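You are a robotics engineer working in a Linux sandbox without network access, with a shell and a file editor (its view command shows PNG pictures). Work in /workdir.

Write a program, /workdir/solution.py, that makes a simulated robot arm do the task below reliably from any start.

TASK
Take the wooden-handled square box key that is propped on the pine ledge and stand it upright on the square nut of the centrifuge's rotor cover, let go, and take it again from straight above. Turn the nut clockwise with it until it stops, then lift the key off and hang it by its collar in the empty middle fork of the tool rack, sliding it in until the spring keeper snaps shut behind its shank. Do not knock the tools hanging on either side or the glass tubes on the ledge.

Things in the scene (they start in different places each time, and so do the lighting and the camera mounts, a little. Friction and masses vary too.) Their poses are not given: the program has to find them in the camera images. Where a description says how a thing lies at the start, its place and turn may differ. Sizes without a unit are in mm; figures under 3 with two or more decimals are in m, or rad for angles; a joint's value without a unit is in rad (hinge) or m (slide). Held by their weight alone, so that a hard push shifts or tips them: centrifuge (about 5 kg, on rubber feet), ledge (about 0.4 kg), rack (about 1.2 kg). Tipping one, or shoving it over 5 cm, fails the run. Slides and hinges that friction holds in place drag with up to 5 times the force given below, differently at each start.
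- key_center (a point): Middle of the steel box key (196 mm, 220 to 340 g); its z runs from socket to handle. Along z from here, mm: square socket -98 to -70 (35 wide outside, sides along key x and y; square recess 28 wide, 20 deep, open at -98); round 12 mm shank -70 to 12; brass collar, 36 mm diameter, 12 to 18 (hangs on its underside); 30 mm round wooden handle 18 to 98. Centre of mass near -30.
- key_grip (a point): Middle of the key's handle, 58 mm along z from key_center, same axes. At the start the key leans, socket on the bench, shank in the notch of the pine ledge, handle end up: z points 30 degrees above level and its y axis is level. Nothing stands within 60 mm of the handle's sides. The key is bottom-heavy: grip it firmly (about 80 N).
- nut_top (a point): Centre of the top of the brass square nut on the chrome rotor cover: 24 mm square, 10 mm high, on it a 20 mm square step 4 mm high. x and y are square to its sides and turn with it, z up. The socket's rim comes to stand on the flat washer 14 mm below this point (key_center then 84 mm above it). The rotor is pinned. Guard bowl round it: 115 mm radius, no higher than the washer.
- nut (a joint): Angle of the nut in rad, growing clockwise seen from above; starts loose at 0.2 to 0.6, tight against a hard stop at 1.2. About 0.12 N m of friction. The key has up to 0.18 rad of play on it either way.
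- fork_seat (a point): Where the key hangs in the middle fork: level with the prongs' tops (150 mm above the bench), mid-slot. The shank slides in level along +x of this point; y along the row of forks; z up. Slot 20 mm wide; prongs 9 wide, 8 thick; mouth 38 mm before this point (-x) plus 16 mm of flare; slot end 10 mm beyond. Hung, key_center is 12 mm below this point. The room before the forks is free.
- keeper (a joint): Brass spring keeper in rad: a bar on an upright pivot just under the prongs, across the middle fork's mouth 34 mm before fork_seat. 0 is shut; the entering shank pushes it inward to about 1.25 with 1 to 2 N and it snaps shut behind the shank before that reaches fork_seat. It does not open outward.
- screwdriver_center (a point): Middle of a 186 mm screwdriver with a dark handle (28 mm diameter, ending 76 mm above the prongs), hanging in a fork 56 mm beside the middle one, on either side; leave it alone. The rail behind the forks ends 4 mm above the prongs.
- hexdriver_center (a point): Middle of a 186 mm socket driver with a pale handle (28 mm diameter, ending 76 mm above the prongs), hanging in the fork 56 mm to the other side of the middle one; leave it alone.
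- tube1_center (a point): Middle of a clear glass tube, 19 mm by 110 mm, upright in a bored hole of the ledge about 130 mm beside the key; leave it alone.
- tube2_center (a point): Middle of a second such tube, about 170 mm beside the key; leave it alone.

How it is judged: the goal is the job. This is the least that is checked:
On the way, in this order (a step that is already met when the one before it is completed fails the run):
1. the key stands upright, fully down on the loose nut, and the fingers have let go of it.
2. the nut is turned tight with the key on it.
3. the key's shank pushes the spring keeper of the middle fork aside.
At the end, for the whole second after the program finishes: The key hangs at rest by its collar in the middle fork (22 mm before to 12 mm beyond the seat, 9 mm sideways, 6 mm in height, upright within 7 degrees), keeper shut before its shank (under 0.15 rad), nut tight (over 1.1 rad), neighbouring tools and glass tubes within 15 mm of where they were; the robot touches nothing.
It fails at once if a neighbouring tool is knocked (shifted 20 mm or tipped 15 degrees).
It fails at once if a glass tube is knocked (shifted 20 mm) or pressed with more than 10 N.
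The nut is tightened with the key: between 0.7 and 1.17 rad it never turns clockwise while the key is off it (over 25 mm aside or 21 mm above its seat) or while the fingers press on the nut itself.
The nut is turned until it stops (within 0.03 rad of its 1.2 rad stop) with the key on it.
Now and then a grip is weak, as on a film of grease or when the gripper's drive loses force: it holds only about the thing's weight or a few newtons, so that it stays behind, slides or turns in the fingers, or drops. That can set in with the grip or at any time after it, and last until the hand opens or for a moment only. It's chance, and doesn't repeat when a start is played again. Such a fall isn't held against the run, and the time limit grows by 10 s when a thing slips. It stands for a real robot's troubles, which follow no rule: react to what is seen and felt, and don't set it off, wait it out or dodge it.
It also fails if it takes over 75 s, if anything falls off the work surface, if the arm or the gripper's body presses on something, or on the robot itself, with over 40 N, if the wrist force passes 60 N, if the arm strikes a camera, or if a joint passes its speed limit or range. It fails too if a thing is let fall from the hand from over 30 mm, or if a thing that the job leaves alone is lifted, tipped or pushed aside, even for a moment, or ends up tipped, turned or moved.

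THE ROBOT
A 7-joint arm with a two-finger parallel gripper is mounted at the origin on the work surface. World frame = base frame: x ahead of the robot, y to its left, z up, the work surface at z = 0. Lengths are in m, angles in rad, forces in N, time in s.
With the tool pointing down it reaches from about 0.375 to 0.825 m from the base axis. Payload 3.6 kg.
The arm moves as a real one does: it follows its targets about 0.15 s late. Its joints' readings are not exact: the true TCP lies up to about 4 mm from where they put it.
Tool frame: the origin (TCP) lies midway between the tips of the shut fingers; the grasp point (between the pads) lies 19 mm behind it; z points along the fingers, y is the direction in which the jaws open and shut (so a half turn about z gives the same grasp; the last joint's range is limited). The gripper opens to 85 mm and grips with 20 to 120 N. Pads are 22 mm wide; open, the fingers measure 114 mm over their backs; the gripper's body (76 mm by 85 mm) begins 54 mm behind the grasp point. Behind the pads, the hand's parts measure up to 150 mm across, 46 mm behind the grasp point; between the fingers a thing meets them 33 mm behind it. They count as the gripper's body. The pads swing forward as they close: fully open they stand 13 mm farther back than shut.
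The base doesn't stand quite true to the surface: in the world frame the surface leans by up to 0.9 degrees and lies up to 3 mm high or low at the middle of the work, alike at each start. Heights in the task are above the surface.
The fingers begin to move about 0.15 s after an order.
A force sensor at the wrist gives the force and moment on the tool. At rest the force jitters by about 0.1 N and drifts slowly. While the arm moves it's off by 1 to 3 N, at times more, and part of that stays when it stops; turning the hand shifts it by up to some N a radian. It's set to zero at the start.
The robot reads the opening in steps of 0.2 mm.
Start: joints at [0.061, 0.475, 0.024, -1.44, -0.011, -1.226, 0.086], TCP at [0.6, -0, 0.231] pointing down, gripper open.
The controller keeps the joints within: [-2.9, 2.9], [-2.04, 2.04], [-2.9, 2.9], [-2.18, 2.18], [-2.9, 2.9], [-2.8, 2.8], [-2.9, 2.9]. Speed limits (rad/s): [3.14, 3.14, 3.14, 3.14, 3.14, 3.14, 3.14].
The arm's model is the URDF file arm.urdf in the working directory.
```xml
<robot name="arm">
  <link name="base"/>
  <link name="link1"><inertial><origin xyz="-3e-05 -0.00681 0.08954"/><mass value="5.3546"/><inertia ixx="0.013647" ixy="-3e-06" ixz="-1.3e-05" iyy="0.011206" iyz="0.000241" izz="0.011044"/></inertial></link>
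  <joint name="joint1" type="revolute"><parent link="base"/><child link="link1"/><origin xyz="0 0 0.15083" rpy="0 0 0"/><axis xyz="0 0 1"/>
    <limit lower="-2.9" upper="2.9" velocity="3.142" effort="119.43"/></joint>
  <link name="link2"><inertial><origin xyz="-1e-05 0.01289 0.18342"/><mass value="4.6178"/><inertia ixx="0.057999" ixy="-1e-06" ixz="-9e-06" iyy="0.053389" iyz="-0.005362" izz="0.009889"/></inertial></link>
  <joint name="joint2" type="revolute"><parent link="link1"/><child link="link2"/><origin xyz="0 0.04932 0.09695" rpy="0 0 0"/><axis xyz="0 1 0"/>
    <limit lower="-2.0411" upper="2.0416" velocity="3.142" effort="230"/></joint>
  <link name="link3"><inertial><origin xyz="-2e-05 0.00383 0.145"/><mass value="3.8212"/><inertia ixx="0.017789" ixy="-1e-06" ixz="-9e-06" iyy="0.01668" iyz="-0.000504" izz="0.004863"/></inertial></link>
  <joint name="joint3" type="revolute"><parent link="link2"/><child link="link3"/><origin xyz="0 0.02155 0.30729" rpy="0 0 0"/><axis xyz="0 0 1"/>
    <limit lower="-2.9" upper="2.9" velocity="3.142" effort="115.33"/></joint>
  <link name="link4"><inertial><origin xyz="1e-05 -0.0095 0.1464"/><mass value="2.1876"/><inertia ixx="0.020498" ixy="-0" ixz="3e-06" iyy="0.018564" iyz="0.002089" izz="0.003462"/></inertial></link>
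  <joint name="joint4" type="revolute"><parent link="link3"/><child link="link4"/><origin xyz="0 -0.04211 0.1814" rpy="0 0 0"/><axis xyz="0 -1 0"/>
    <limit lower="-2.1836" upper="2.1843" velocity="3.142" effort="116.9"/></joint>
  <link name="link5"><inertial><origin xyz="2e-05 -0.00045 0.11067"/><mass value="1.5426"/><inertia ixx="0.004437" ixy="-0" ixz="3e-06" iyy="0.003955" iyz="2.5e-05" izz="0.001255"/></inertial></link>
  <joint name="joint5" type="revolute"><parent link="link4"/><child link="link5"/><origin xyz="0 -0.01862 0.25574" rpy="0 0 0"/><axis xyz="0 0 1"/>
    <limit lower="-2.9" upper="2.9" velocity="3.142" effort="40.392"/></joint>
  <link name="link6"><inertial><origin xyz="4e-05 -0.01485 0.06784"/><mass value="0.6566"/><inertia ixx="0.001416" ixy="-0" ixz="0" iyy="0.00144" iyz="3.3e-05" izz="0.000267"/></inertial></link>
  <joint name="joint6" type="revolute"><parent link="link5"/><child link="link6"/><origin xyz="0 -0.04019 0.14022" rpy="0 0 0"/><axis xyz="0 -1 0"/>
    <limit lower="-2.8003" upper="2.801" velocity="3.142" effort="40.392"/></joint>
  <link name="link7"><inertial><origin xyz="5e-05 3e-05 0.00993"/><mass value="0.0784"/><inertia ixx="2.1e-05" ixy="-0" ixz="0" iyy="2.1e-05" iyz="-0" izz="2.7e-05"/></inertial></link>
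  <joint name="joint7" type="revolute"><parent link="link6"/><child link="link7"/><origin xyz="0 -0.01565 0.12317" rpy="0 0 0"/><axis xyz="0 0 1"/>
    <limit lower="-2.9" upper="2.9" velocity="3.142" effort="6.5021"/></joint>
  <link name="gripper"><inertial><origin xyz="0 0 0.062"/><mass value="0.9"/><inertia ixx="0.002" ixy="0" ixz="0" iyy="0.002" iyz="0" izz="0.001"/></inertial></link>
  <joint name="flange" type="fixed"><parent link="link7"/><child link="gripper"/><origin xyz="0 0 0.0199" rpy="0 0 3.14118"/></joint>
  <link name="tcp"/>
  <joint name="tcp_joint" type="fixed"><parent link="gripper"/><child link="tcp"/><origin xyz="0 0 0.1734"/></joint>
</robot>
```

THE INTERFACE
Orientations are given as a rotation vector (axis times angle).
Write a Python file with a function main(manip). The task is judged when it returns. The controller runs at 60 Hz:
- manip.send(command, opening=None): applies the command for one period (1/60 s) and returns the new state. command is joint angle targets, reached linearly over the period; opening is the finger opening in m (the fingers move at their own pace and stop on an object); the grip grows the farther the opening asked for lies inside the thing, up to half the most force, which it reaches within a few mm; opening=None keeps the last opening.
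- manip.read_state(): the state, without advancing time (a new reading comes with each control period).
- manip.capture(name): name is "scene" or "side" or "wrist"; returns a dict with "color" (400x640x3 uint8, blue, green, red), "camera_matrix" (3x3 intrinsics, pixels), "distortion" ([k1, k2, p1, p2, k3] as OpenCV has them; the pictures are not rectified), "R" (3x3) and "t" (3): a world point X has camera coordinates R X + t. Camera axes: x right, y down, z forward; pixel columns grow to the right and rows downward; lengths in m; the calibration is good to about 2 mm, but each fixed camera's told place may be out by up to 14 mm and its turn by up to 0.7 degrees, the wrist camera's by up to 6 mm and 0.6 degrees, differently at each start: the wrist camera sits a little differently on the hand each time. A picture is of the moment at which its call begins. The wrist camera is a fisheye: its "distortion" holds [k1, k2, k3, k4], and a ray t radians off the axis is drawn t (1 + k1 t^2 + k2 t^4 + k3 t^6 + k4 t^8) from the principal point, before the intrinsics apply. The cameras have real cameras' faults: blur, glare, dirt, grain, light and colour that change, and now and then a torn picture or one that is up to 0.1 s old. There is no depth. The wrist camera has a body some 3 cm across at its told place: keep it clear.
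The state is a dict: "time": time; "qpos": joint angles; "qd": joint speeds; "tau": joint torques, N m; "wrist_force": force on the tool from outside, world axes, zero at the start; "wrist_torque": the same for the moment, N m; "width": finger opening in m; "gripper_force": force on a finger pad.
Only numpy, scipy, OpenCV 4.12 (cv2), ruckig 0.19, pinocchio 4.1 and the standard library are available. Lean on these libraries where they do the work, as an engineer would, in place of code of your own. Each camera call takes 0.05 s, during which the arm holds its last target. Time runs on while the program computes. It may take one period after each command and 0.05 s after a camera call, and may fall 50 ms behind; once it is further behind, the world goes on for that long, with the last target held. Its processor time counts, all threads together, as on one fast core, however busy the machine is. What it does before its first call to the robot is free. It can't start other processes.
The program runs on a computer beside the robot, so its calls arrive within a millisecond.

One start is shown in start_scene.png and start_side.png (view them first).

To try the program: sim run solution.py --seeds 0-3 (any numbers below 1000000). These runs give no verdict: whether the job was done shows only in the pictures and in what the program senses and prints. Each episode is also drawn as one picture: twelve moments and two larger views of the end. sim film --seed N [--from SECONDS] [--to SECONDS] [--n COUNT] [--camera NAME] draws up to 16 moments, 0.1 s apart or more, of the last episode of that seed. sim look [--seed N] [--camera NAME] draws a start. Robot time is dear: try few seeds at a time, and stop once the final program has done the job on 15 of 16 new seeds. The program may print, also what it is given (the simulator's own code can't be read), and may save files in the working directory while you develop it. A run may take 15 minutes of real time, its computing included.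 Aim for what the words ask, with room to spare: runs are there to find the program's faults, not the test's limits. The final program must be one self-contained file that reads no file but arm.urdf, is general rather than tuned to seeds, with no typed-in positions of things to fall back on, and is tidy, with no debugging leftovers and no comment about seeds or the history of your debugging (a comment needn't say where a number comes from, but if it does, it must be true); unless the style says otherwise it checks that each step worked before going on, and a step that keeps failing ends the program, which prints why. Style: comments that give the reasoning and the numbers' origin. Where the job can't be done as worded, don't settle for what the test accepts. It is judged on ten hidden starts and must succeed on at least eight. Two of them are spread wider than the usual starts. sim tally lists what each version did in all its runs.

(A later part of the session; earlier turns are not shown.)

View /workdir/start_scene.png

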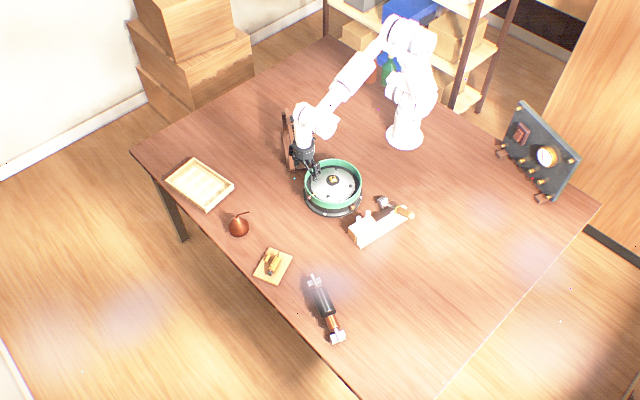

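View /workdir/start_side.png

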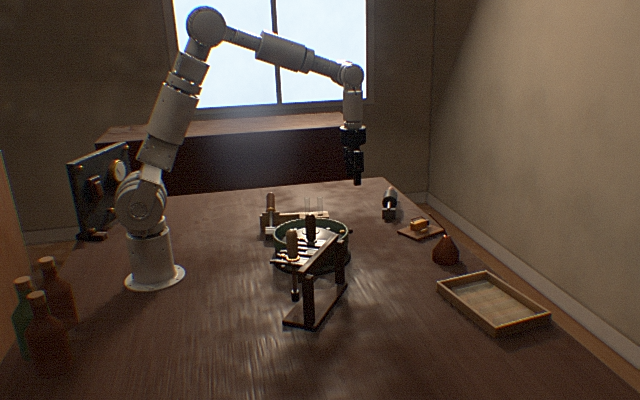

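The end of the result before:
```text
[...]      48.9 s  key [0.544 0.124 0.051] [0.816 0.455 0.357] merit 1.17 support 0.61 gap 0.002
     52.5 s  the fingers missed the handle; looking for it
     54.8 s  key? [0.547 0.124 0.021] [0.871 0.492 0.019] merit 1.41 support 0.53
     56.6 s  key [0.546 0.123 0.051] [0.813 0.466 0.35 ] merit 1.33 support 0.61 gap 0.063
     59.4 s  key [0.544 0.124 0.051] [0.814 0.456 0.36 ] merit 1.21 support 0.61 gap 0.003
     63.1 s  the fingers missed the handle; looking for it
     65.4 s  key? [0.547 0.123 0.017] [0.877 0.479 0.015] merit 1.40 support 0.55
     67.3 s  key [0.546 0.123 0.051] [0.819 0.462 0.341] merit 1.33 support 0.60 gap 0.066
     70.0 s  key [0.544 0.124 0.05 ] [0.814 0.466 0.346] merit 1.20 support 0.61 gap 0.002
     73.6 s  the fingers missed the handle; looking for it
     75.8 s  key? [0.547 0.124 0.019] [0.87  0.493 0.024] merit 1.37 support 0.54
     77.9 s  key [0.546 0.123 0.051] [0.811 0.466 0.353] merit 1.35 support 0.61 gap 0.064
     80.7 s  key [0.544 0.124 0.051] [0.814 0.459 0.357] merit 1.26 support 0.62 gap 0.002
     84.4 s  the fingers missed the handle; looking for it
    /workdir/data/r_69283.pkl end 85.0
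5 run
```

```bash
cd /workdir && cat -n solution.py | sed -n 1,470p
```

```bash
cd /workdir && cat -n solution.py | sed -n 470,1100p
```

```bash
cd /workdir && cat dev/inj.py dev/rec.py dev/lg.py dev/inj.json; sim tally | tail -30
```

```text
     1	"""Tightens a centrifuge's nut with a box key, then hangs the key in the tool rack.
     2	
     3	The fixed cameras draw the nut only some ten pixels wide, so everything is measured with the
     4	wrist camera: a thing is found by sliding its outline over the pictures, then pinned down by
     5	fitting that outline to their edges. Before each fine move the key and its target are measured
     6	in one picture, which cancels the errors of the arm and of the camera's mount. Contacts and the
     7	nut's stop are felt with the wrist sensor. A key that slips is taken again; one that falls is
     8	looked for and picked up.
     9	"""
    10	import functools
    11	import itertools
    12	
    13	import cv2
    14	import numpy as np
    15	import pinocchio as pin
    16	from scipy.interpolate import CubicSpline
    17	from scipy.spatial import ConvexHull
    18	
    19	cv2.setNumThreads(1)
    20	MM = 1e-3
    21	UP = np.array([0.0, 0.0, 1.0])
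    22	
    23	
    24	class Failed(Exception):
    25	    """The job cannot go on."""
    26	
    27	
    28	class Retry(Exception):
    29	    """A step did not work, but the key is at rest in a known place and the hand is open."""
    30	
    31	
    32	class Dropped(Exception):
    33	    """The key is not where it should be and has to be looked for."""
    34	
    35	
    36	# ---------------------------------------------------------------- rigid motions
    37	
    38	def frame(R=np.eye(3), p=(0, 0, 0)):
    39	    T = np.eye(4)
    40	    T[:3, :3], T[:3, 3] = R, p
    41	    return T
    42	
    43	
    44	def shift(x=0.0, y=0.0, z=0.0):
    45	    return frame(p=(x, y, z))
    46	
    47	
    48	def turn(x=0.0, y=0.0, z=0.0):
    49	    return frame(pin.exp3(np.array([x, y, z], float)))
    50	
    51	
    52	def inv(T):
    53	    return frame(T[:3, :3].T, -T[:3, :3].T @ T[:3, 3])
    54	
    55	
    56	def apply(T, X):
    57	    return np.asarray(X) @ T[:3, :3].T + T[:3, 3]
    58	
    59	
    60	def unit(v):
    61	    return v / (np.linalg.norm(v, axis=-1, keepdims=True) + 1e-12)
    62	
    63	
    64	def heading(v):
    65	    return np.arctan2(v[1], v[0])
    66	
    67	
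    68	def wrap(angle, period=2 * np.pi):
    69	    return (angle + period / 2) % period - period / 2
    70	
    71	
    72	def nudge(T, step):
    73	    """T moved by step[:3] and turned about its own origin by step[3:], in its parent's axes."""
    74	    return frame(pin.exp3(step[3:]) @ T[:3, :3], T[:3, 3] + step[:3])
    75	
    76	
    77	def difference(T, T0):
    78	    """The step that nudges T0 onto T."""
    79	    return np.r_[T[:3, 3] - T0[:3, 3], pin.log3(T[:3, :3] @ T0[:3, :3].T)]
    80	
    81	
    82	def gap(T, T0):
    83	    """How far apart two poses put either end of the key."""
    84	    ends = [(0, 0, -0.098), (0, 0, 0.098)]
    85	    return np.linalg.norm(apply(T, ends) - apply(T0, ends), axis=1).max()
    86	
    87	
    88	def upright(T):
    89	    return T[2, 2] > 0.95
    90	
    91	
    92	# ---------------------------------------------------------------- shapes of the things
    93	
    94	# Colour steps from outside an outline to inside it, as weights on log blue, green and red.
    95	# They sum to zero, so the brightness of the light drops out.
    96	TINTS = {"none": (0, 0, 0), "warm": (-1, 0, 1), "cold": (1, 0, -1), "green": (0, 1, -1)}
    97	
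    98	
    99	class Solid:
   100	    """A convex part, corners in mm. Its outline is looked for if it has a tint, and it hides
   101	    what lies behind it unless it is flat."""
   102	
   103	    def __init__(self, corners, tint=None):
   104	        self.corners, self.tint, self.planes = np.array(corners, float) * MM, tint, None
   105	        if np.ptp(self.corners[:, 2]) > 0:
   106	            self.planes = np.unique(ConvexHull(self.corners).equations.round(7), axis=0)
   107	
   108	    def outline(self, eye, spacing):
   109	        """Points along the silhouette seen from eye, about spacing rad apart, with tangents."""
   110	        rays = self.corners - eye
   111	        ahead = unit(rays.mean(0))
   112	        right = unit(np.cross(ahead, np.eye(3)[abs(ahead).argmin()]))
   113	        flat = np.c_[rays @ right, rays @ np.cross(ahead, right)] / (rays @ ahead)[:, None]
   114	        loop = cv2.convexHull(flat.astype(np.float32), returnPoints=False).ravel()
   115	        loop = np.r_[loop, loop[0]]
   116	        arc = np.r_[0, np.cumsum(np.linalg.norm(np.diff(unit(rays[loop]), axis=0), axis=1))]
   117	        count = max(8, int(arc[-1] / spacing))
   118	        at = (np.arange(count) + 0.5) * arc[-1] / count
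   119	        i = np.searchsorted(arc, at) - 1
   120	        start, side = self.corners[loop[i]], np.diff(self.corners[loop], axis=0)[i]
   121	        return start + side * ((at - arc[i]) / np.diff(arc)[i])[:, None], unit(side)
   122	
   123	    def hides(self, eye, X, margin):
   124	        """Whether the sight lines from eye to X pass through the solid grown by margin."""
   125	        if self.planes is None:
   126	            return np.zeros(len(X), bool)
   127	        normals, offsets = self.planes[:, :3], self.planes[:, 3] - margin
   128	        rate = normals @ (X - eye).T + 1e-12
   129	        t = -(normals @ eye + offsets)[:, None] / rate
   130	        return np.where(rate < 0, t, 0).max(0) < np.where(rate > 0, t, 1).min(0).clip(max=1)
   131	
   132	    def distance(self, X):
   133	        """A lower bound on the distance from each point; below zero inside."""
   134	        return (X @ self.planes[:, :3].T + self.planes[:, 3]).max(1)
   135	
   136	
   137	def box(xs, ys, zs, tint=None):
   138	    return Solid([(x, y, z) for x in xs for y in ys for z in zs], tint)
   139	
   140	
   141	def lathe(profile, tint=None, x=0, y=0, sides=24):
   142	    """A round upright part, from (radius, z) pairs."""
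   143	    angles = np.linspace(0, 2 * np.pi, sides, endpoint=False)
   144	    return Solid([(x + r * np.cos(a), y + r * np.sin(a), z) for r, z in profile for a in angles], tint)
   145	
   146	
   147	def fork(y):
   148	    parts = [box((10, 38), (y - 10, y + 10), (-8, 0), "cold"),          # slot end
   149	             lathe([(4.5, 0), (4.5, 2)], "warm", -34, y + 15, 12)]      # keeper's pivot
   150	    for side in (-1, 1):
   151	        flare = [(-38, 10), (-38, 16), (-54, 18), (-51, 23)]
   152	        parts.append(box((-38, 38), (y + 10 * side, y + 19 * side), (-8, 0), "cold"))
   153	        parts.append(Solid([(x, y + side * w, z) for x, w in flare for z in (-8, 0)], "cold"))
   154	    return parts
   155	
   156	
   157	def hand(width):
   158	    """Blocks round the palm and the fingers, in the tool frame, to mask them in pictures."""
   159	    w = width / MM / 2
   160	    back = 13 * (w / 42.5) ** 2
   161	    palm = [(15, 35, -80), (36, 42, -112), (36, 42, -135)]
   162	    parts = [Solid([(x * i, y * j, z) for x, y, z in palm for i in (-1, 1) for j in (-1, 1)])]
   163	    for side in (-1, 1):
   164	        links = [(w, -38 - back), (w + 28, -45 - back), (5, -105), (w / 2 + 50, -95)]
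   165	        parts.append(box((-11, 11), (side * w, side * (w + 10)), (-40 - back, -back)))
   166	        parts.append(Solid([(x, side * y, z) for y, z in links for x in (-19, 19)]))
   167	    return parts
   168	
   169	
   170	# The frames are the task's key_center, fork_seat and nut_top. The sizes are the task's, filled
   171	# in and trimmed to what the outlines measure in wrist pictures.
   172	KEY = [box((-17.5, 17.5), (-17.5, 17.5), (-98, -70), "cold"),           # socket
   173	       box((-17.5, 17.5), (-17.5, 17.5), (-70, -70), "none"),           # its upper face
   174	       lathe([(14, -70), (6, -60)]),                                    # its shoulder
   175	       lathe([(6, -62), (6, 12)], "cold"),                              # shank
   176	       lathe([(18, 12), (18, 18)], "none"),                             # collar
   177	       lathe([(13.9, 18), (14.3, 40), (14.3, 89), (13.3, 93.5), (10.7, 97.5), (6.8, 100), (2, 101)],
   178	             "warm")]                                                   # handle
   179	TOOLS = [lathe([(17, 0), (15, 76)], y=y, sides=12) for y in (-56, 56)]
   180	RACK = fork(-56) + fork(0) + fork(56) + [box((38, 56), (-114, 114), (-20, 4))] + TOOLS
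   181	BOWL = [lathe([(114.5, -14.5)], "green", sides=48),                     # rim, outer edge
   182	        lathe([(109.5, -14.5)], "none", sides=48),                      # rim, inner edge
   183	        lathe([(90, -43.5)], "none", sides=48),                         # edge of the rotor cover
   184	        lathe([(27, -14), (27, -19)], "none")]                          # washer
   185	NUT_HEIGHT, FORK_HEIGHT = 0.105, 0.150
   186	
   187	# Bulks for the hand to keep out of. The ledge's frame lies on the bench under the propped key's
   188	# middle, x towards the handle.
   189	RACK_BULK = [box((-54, 60), (-120, 120), (-150, 4))] + TOOLS
   190	BOWL_BULK = [lathe([(120, -105), (116, -22)])]
   191	LEDGE_BULK = [box((2, 18), (-200, 40), (0, 58)), box((-40, 18), (-200, -100), (0, 55)),
   192	              box((-29, -1), (-184, -116), (0, 125))]                   # bar, block, tubes
   193	
   194	
   195	def outlines(shape, eye, spacing):
   196	    """The visible outline points of a shape: places, tangents and tints."""
   197	    parts = [(*s.outline(eye, spacing), s.tint) for s in shape if s.tint]
   198	    X, tangents = (np.vstack([p[k] for p in parts]) for k in (0, 1))
   199	    tints = np.concatenate([[p[2]] * len(p[0]) for p in parts])
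   200	    seen = ~np.any([s.hides(eye, X, -0.4 * MM) for s in shape], axis=0)
   201	    return X[seen], tangents[seen], tints[seen]
   202	
   203	
   204	def balance(angles):
   205	    """Weights, summing to 1, that give an outline's rarer directions more say. Without them the
   206	    bench's grain passes for the long sides of the key."""
   207	    weights = 1 / np.sum(np.cos(angles[:, None] - angles) ** 2, axis=1)
   208	    return weights / weights.sum()
   209	
   210	
   211	def leaning(degrees, height=None):
   212	    """The key with its handle raised by degrees; its lower end is on the bench unless the height
   213	    of its middle is given."""
   214	    pitch = np.radians(degrees)
   215	    if height is None:
   216	        height = 0.098 * abs(np.sin(pitch)) + 0.0175 * np.cos(pitch)
   217	    return shift(z=height) @ turn(y=np.pi / 2 - pitch)
   218	
   219	
   220	# ---------------------------------------------------------------- pictures
   221	
   222	class View:
   223	    """A wrist picture: the median of three shots, which drops a torn one and thins the grain."""
   224	
   225	    def __init__(self, shots, told_mount, width):
   226	        a, b, c = (shot["color"] for shot in shots)
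   227	        self.image = cv2.max(cv2.min(a, b), cv2.min(cv2.max(a, b), c)).astype(np.float32)
   228	        middle = shots[1]
   229	        self.K, self.D = np.array(middle["camera_matrix"]), np.array(middle["distortion"], float)
   230	        self.told = inv(frame(middle["R"], middle["t"]))
   231	        self.tool = self.told @ inv(told_mount)
   232	        self.hand = hand(width)
   233	        self.slack = np.eye(4)
   234	
   235	    def pixels(self, P):
   236	        """Fisheye projection of points in camera axes."""
   237	        r = np.hypot(P[..., 0], P[..., 1]) + 1e-12
   238	        t = np.arctan2(r, P[..., 2]).clip(max=1.6)
   239	        scale = t * np.polyval(np.r_[self.D[::-1], 1], t * t) / r
   240	        return P[..., :2] * scale[..., None] * self.K.diagonal()[:2] + self.K[:2, 2]
   241	
   242	    def sample(self, uv):
   243	        return cv2.remap(self.image, uv.astype(np.float32), None, cv2.INTER_LINEAR)
   244	
   245	    def shows(self, camera, X):
   246	        """Whether world points are inside the picture and clear of the hand."""
   247	        uv = self.pixels(apply(inv(camera), X))
   248	        inside = (uv[:, 1] > 6) & (uv[:, 1] < len(self.image) - 7) & (abs(uv[:, 0] - self.K[0, 2]) < 260)
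   249	        to_tool = inv(self.tool)
   250	        eye, X = apply(to_tool, camera[:3, 3]), apply(to_tool, X)
   251	        return inside & ~np.any([s.hides(eye, X, 1.5 * MM) for s in self.hand], axis=0)
   252	
   253	
   254	class Body:
   255	    """A thing's pose in the world or, if held, in the tool frame. spread says how far it may be
   256	    from the pose first assumed: three shifts and three turns along that frame's axes, taken at
   257	    the point pivot up the thing's z. support is how well its last fit met edges, from 0 to 1."""
   258	
   259	    def __init__(self, shape, pose, spread, held=False, pivot=0.0):
   260	        self.shape, self.pose, self.held, self.pivot = shape, pose, held, shift(z=pivot)
   261	        self.prior, self.spread, self.support = pose, np.array(spread, float), 0.0
   262	
   263	
   264	class Sighting:
   265	    """The edges found for one body in one view. Each is kept as the plane through the camera
   266	    and the edge, on which its outline point should lie."""
   267	
   268	    def __init__(self, view, body):
   269	        self.view, self.body, self.swell, self.support = view, body, 0.0, 0.0
   270	        self.points = self.planes = np.zeros((0, 3))
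   271	
   272	
   273	class Scene:
   274	    """Finds bodies in views and estimates their poses along with the wrist camera's mount."""
   275	
   276	    EDGE_SPREAD = 0.8                                  # px
   277	    SWELL_SPREAD = 0.3                                 # px by which blur fattens an outline
   278	    MOUNT_SPREAD = np.repeat([3 * MM, 0.005], 3)       # half the task's 6 mm and 0.6 degrees
   279	    SLACK_SPREAD = np.repeat([0.4 * MM, 0.001], 3)     # the arm's own error from view to view
   280	
   281	    def __init__(self):
   282	        self.mount = np.eye(4)
   283	        self.kept = []
   284	
   285	    def camera(self, view):
   286	        return view.told @ self.mount @ view.slack
   287	
   288	    def parent(self, view, body):
   289	        """The frame that the body's pose is given in, seen from the camera."""
   290	        if body.held:
   291	            return inv(view.told @ self.mount) @ view.tool
   292	        return inv(self.camera(view))
   293	
   294	    def measure(self, sighting, reach, window, blockers=()):
   295	        """Finds the edge next to each outline point. The whole outline is first shifted and
   296	        grown by up to reach px to where it matches best; each edge is then taken within window
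   297	        px of that."""
   298	        view, body = sighting.view, sighting.body
   299	        to_camera, camera = self.parent(view, body) @ body.pose, self.camera(view)
   300	        X, tangents, tints = outlines(body.shape, inv(to_camera)[:3, 3], 2 / view.K[0, 0])
   301	        P = apply(to_camera, X)
   302	        seen = view.shows(camera, apply(camera, P))
   303	        for other in blockers:
   304	            to_other = inv(self.parent(view, other) @ other.pose)
   305	            for solid in other.shape:
   306	                seen &= ~solid.hides(to_other[:3, 3], apply(to_other, P), 2 * MM)
   307	        sighting.points, sighting.planes, sighting.support = X[:0], X[:0], 0.0
   308	        if seen.sum() < 20:
   309	            return sighting
   310	        X, P, tints, tangents = X[seen], P[seen], tints[seen], tangents[seen] @ to_camera[:3, :3].T
   311	        rays = unit(P)
   312	        outward = unit(np.cross(tangents, rays))
   313	        uv = view.pixels(rays)
   314	        along = unit(view.pixels(P + 1e-4 * tangents) - uv)
   315	        across = np.c_[along[:, 1], -along[:, 0]]
   316	        px_per_rad = np.sum((view.pixels(rays + 1e-3 * outward) - uv) * across, axis=1) / 1e-3
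   317	
   318	        span = max(reach + window, 4) + 1
   319	        offsets = np.arange(-span, span + 0.1, 0.5)
   320	        line = uv[:, None] + offsets[:, None] * across[:, None]
   321	        strips = np.array([view.sample(line + k * along[:, None]) for k in (-1.2, 0, 1.2)])
   322	        profile, offsets = strips.mean(0), offsets[1:-1]
   323	        light = profile.mean((1, 2))[:, None] + 8
   324	        strength = np.linalg.norm(profile[:, :-2] - profile[:, 2:], axis=2) / light
   325	        askew = np.linalg.norm(strips[0] - strips[2], axis=2)[:, 1:-1] / light / 2.4
   326	        logs = np.log(profile + 8)
   327	        hue = np.einsum("nkc,nc->nk", logs[:, :-2] - logs[:, 2:], [TINTS[t] for t in tints])
   328	        # An edge counts if it runs the outline's way and stands out from what is around it, so
   329	        # that a hazy picture is judged like a crisp one.
   330	        level = 1.5 * np.mean(strength) + 0.01
   331	        parallel = strength ** 2 / (strength ** 2 + 3 * askew ** 2 + 1e-9)
   332	        merit = parallel * (strength / (strength + level) + 0.7 * hue / (abs(hue) + 0.6 * level))
   333	
   334	        rows, centre = np.arange(len(X)), np.zeros(len(X))
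   335	        if reach:
   336	            grid = np.mgrid[-reach:reach + 1, -reach:reach + 1, -3:4].reshape(3, -1).T
   337	            grid = grid[np.linalg.norm(grid, axis=1) <= reach]
   338	            radial = uv - uv.mean(0)
   339	            growth = np.sum(radial * across, axis=1) / max(np.linalg.norm(radial, axis=1).max(), 60)
   340	            moves = (grid @ np.c_[across, growth].T).clip(-reach, reach)
   341	            centre = moves[merit[rows, np.rint((moves - offsets[0]) / 0.5).astype(int)].mean(1).argmax()]
   342	        before, here, after = strength[:, :-2], strength[:, 1:-1], strength[:, 2:]
   343	        away = (offsets[1:-1] - centre[:, None]) / window
   344	        value = merit[:, 1:-1] * np.exp(-away ** 2)
   345	        value *= (here > before) & (here >= after) & (here > 0.25 * level) & (abs(away) <= 1)
   346	        k = value.argmax(1)
   347	        found = value[rows, k] > 0
   348	        before, here, after = before[rows, k], here[rows, k], after[rows, k]
   349	        offset = offsets[k + 1] + 0.25 * (after - before) / np.maximum(2 * here - before - after, 1e-6)
   350	        planes = unit(outward - rays * (offset / px_per_rad)[:, None])
   351	        sighting.points, sighting.planes = X[found], planes[found]
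   352	        quality = found * np.exp(-0.5 * offset ** 2) * (1.5 * merit[rows, k + 1]).clip(0, 1)
   353	        sighting.support = quality @ balance(heading(along.T))
   354	        return sighting
   355	
   356	    def solve(self, sightings, scale, calibrate):
   357	        """Two Gauss-Newton steps; edges over scale px off count little (Cauchy weights)."""
   358	        bodies = list(dict.fromkeys(s.body for s in sightings))
   359	        views = list(dict.fromkeys(s.view for s in sightings))
   360	        slot = {thing: 6 + 6 * i + np.arange(6) for i, thing in enumerate(bodies + views)}
   361	        first_swell = 6 + 6 * len(slot)
   362	        spread = np.concatenate([self.MOUNT_SPREAD] + [b.spread for b in bodies]
   363	                                + [self.SLACK_SPREAD] * len(views) + [[self.SWELL_SPREAD]] * len(sightings))
   364	        for _ in range(2):
   365	            state = np.concatenate([difference(self.mount, np.eye(4))]
   366	                                   + [difference(b.pose @ b.pivot, b.prior @ b.pivot) for b in bodies]
   367	                                   + [difference(v.slack, np.eye(4)) for v in views]
   368	                                   + [[s.swell] for s in sightings])
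   369	            H, g = np.diag(spread ** -2.0), state / spread ** 2
   370	            for i, s in enumerate(sightings):
   371	                parent, X = self.parent(s.view, s.body), apply(s.body.pose, s.points)
   372	                P = apply(parent, X)
   373	                a = s.planes * s.view.K[0, 0] / np.linalg.norm(P, axis=1, keepdims=True)
   374	                error = np.sum(a * P, axis=1) + s.swell
   375	                b, lever = a @ parent[:3, :3], X - (s.body.pose @ s.body.pivot)[:3, 3]
   376	                by_camera = -np.c_[a, np.cross(P, a)] * calibrate
   377	                J = np.c_[by_camera, b, np.cross(lever, b), by_camera, np.ones(len(a))]
   378	                weighted = J.T / (1 + (error / scale) ** 2) / self.EDGE_SPREAD ** 2
   379	                index = np.r_[0:6, slot[s.body], slot[s.view], first_swell + i]
   380	                H[np.ix_(index, index)] += weighted @ J
   381	                g[index] += weighted @ error
   382	            step = -np.linalg.solve(H, g)
   383	            for body in bodies:
   384	                body.pose = nudge(body.pose @ body.pivot, step[slot[body]]) @ inv(body.pivot)
   385	            for i, s in enumerate(sightings):
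   386	                s.swell += step[first_swell + i]
   387	            if calibrate:
   388	                self.mount = nudge(self.mount, step[:6])
   389	                for view in views:
   390	                    view.slack = nudge(view.slack, step[slot[view]])
   391	
   392	    def fit(self, views, body, reach, blockers=(), calibrate=False):
   393	        """Pulls the body onto the views, from up to reach px away. With calibrate the sightings
   394	        are kept and all kept ones are solved together, the camera's mount included."""
   395	        sightings = [Sighting(view, body) for view in views]
   396	        if calibrate:
   397	            self.kept += sightings
   398	        for shift_reach, window in ((reach, 2), (min(reach, 2), 2), (0, 1.5)):
   399	            for sighting in sightings:
   400	                self.measure(sighting, shift_reach, window, blockers)
   401	            self.solve(self.kept if calibrate else sightings, max(shift_reach, window / 2.5), calibrate)
   402	        body.support = np.mean([self.measure(s, 0, 1.5, blockers).support for s in sightings])
   403	        return body
   404	
   405	    def best_fit(self, views, bodies, keep):
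   406	        """Fits the keep likeliest of many guesses and returns the best."""
   407	        bodies = sorted(bodies, key=lambda b: -self.measure(Sighting(views[-1], b), 0, 2).support)
   408	        return max((self.fit(views, b, 2) for b in bodies[:keep]), key=lambda b: b.support)
   409	
   410	    def search(self, views, shape, rests, yaws, centre, half, count):
   411	        """Tries the shape in each resting pose and yaw all over a square of the bench and returns
   412	        the best few (pose, score). The pictures are redrawn on level planes, one for each height
   413	        of the outline, so that trying every place is a sum of shifted maps."""
   414	        cell, rise, bins = 2.5 * MM, 12 * MM, 24
   415	        eye = UP * np.mean([self.camera(view)[2, 3] for view in views])
   416	        models = []
   417	        for rest in rests:
   418	            X, tangents, tints = outlines(shape, apply(inv(rest), eye), 0.025)
   419	            X = apply(rest, X)
   420	            outward = np.cross(tangents @ rest[:3, :3].T, X - eye)
   421	            models.append((X, heading(outward.T), tints.tolist()))
   422	        n = int(half / cell)
   423	        pad = int(max(np.linalg.norm(m[0][:, :2], axis=1).max() for m in models) / cell) + 2
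   424	        axis = np.arange(-n - pad, n + pad + 1) * cell
   425	        floor = np.stack(np.meshgrid(centre[0] + axis, centre[1] + axis, indexing="ij"), -1)
   426	        base = np.median(models[0][0][:, 2])
   427	
   428	        @functools.cache
   429	        def gradients(view, level):
   430	            X, camera = np.dstack([floor, np.full(floor.shape[:2], base + level * rise)]), self.camera(view)
   431	            logs = np.log(view.sample(view.pixels(apply(inv(camera), X))) + 8)
   432	            shown = view.shows(camera, X[::4, ::4].reshape(-1, 3)).reshape(X[::4, ::4].shape[:2])
   433	            shown = cv2.resize(shown.astype(np.float32), logs.shape[:2])[..., None]
   434	            return [cv2.Sobel(logs, -1, *d, scale=0.125) * shown for d in ((0, 1), (1, 0))]
   435	
   436	        def blend(maps):
   437	            return [cv2.GaussianBlur(m, (0, 0), 0.8) for m in np.mean(maps, axis=0)]
   438	
   439	        @functools.cache
   440	        def lines(level):
   441	            """Edge directions as doubled angles, so that either sign of an edge counts."""
   442	            maps = []
   443	            for gx, gy in (gradients(view, level) for view in views):
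   444	                xx, yy, xy = (cv2.transform(p, np.ones((1, 3))) for p in (gx * gx, gy * gy, gx * gy))
   445	                size = xx + yy + (0.3 * cv2.blur(np.sqrt(xx + yy), (21, 21)) + 0.01) ** 2
   446	                maps.append([(xx - yy) / size, 2 * xy / size])
   447	            return blend(maps)
   448	
   449	        @functools.cache
   450	        def hues(level, tint):
   451	            """The direction in which the tint grows."""
   452	            maps = []
   453	            for view in views:
   454	                gx, gy = (cv2.transform(g, np.float32([TINTS[tint]])) for g in gradients(view, level))
   455	                size = cv2.magnitude(gx, gy)
   456	                size = (size + 0.5 * cv2.blur(size, (21, 21)) + 0.004) / 1.5
   457	                maps.append([gx / size, gy / size])
   458	            return blend(maps)
   459	
   460	        @functools.cache
   461	        def match(level, direction, tint):
   462	            a = direction * 2 * np.pi / bins
   463	            (c, s), (gx, gy) = lines(level), hues(level, tint)
   464	            return (cv2.addWeighted(c, np.cos(2 * a), s, np.sin(2 * a), 0)
   465	                    - cv2.addWeighted(gx, np.cos(a), gy, np.sin(a), 0))
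   466	
   467	        side, poses = 2 * n + 1, []
   468	        best, which = np.full((side, side), -9, np.float32), np.zeros((side, side), int)
   469	        for rest, (X, angles, tints) in zip(rests, models):
   470	            levels, weights = np.rint((X[:, 2] - base) / rise).astype(int).tolist(), balance(angles).tolist()
```

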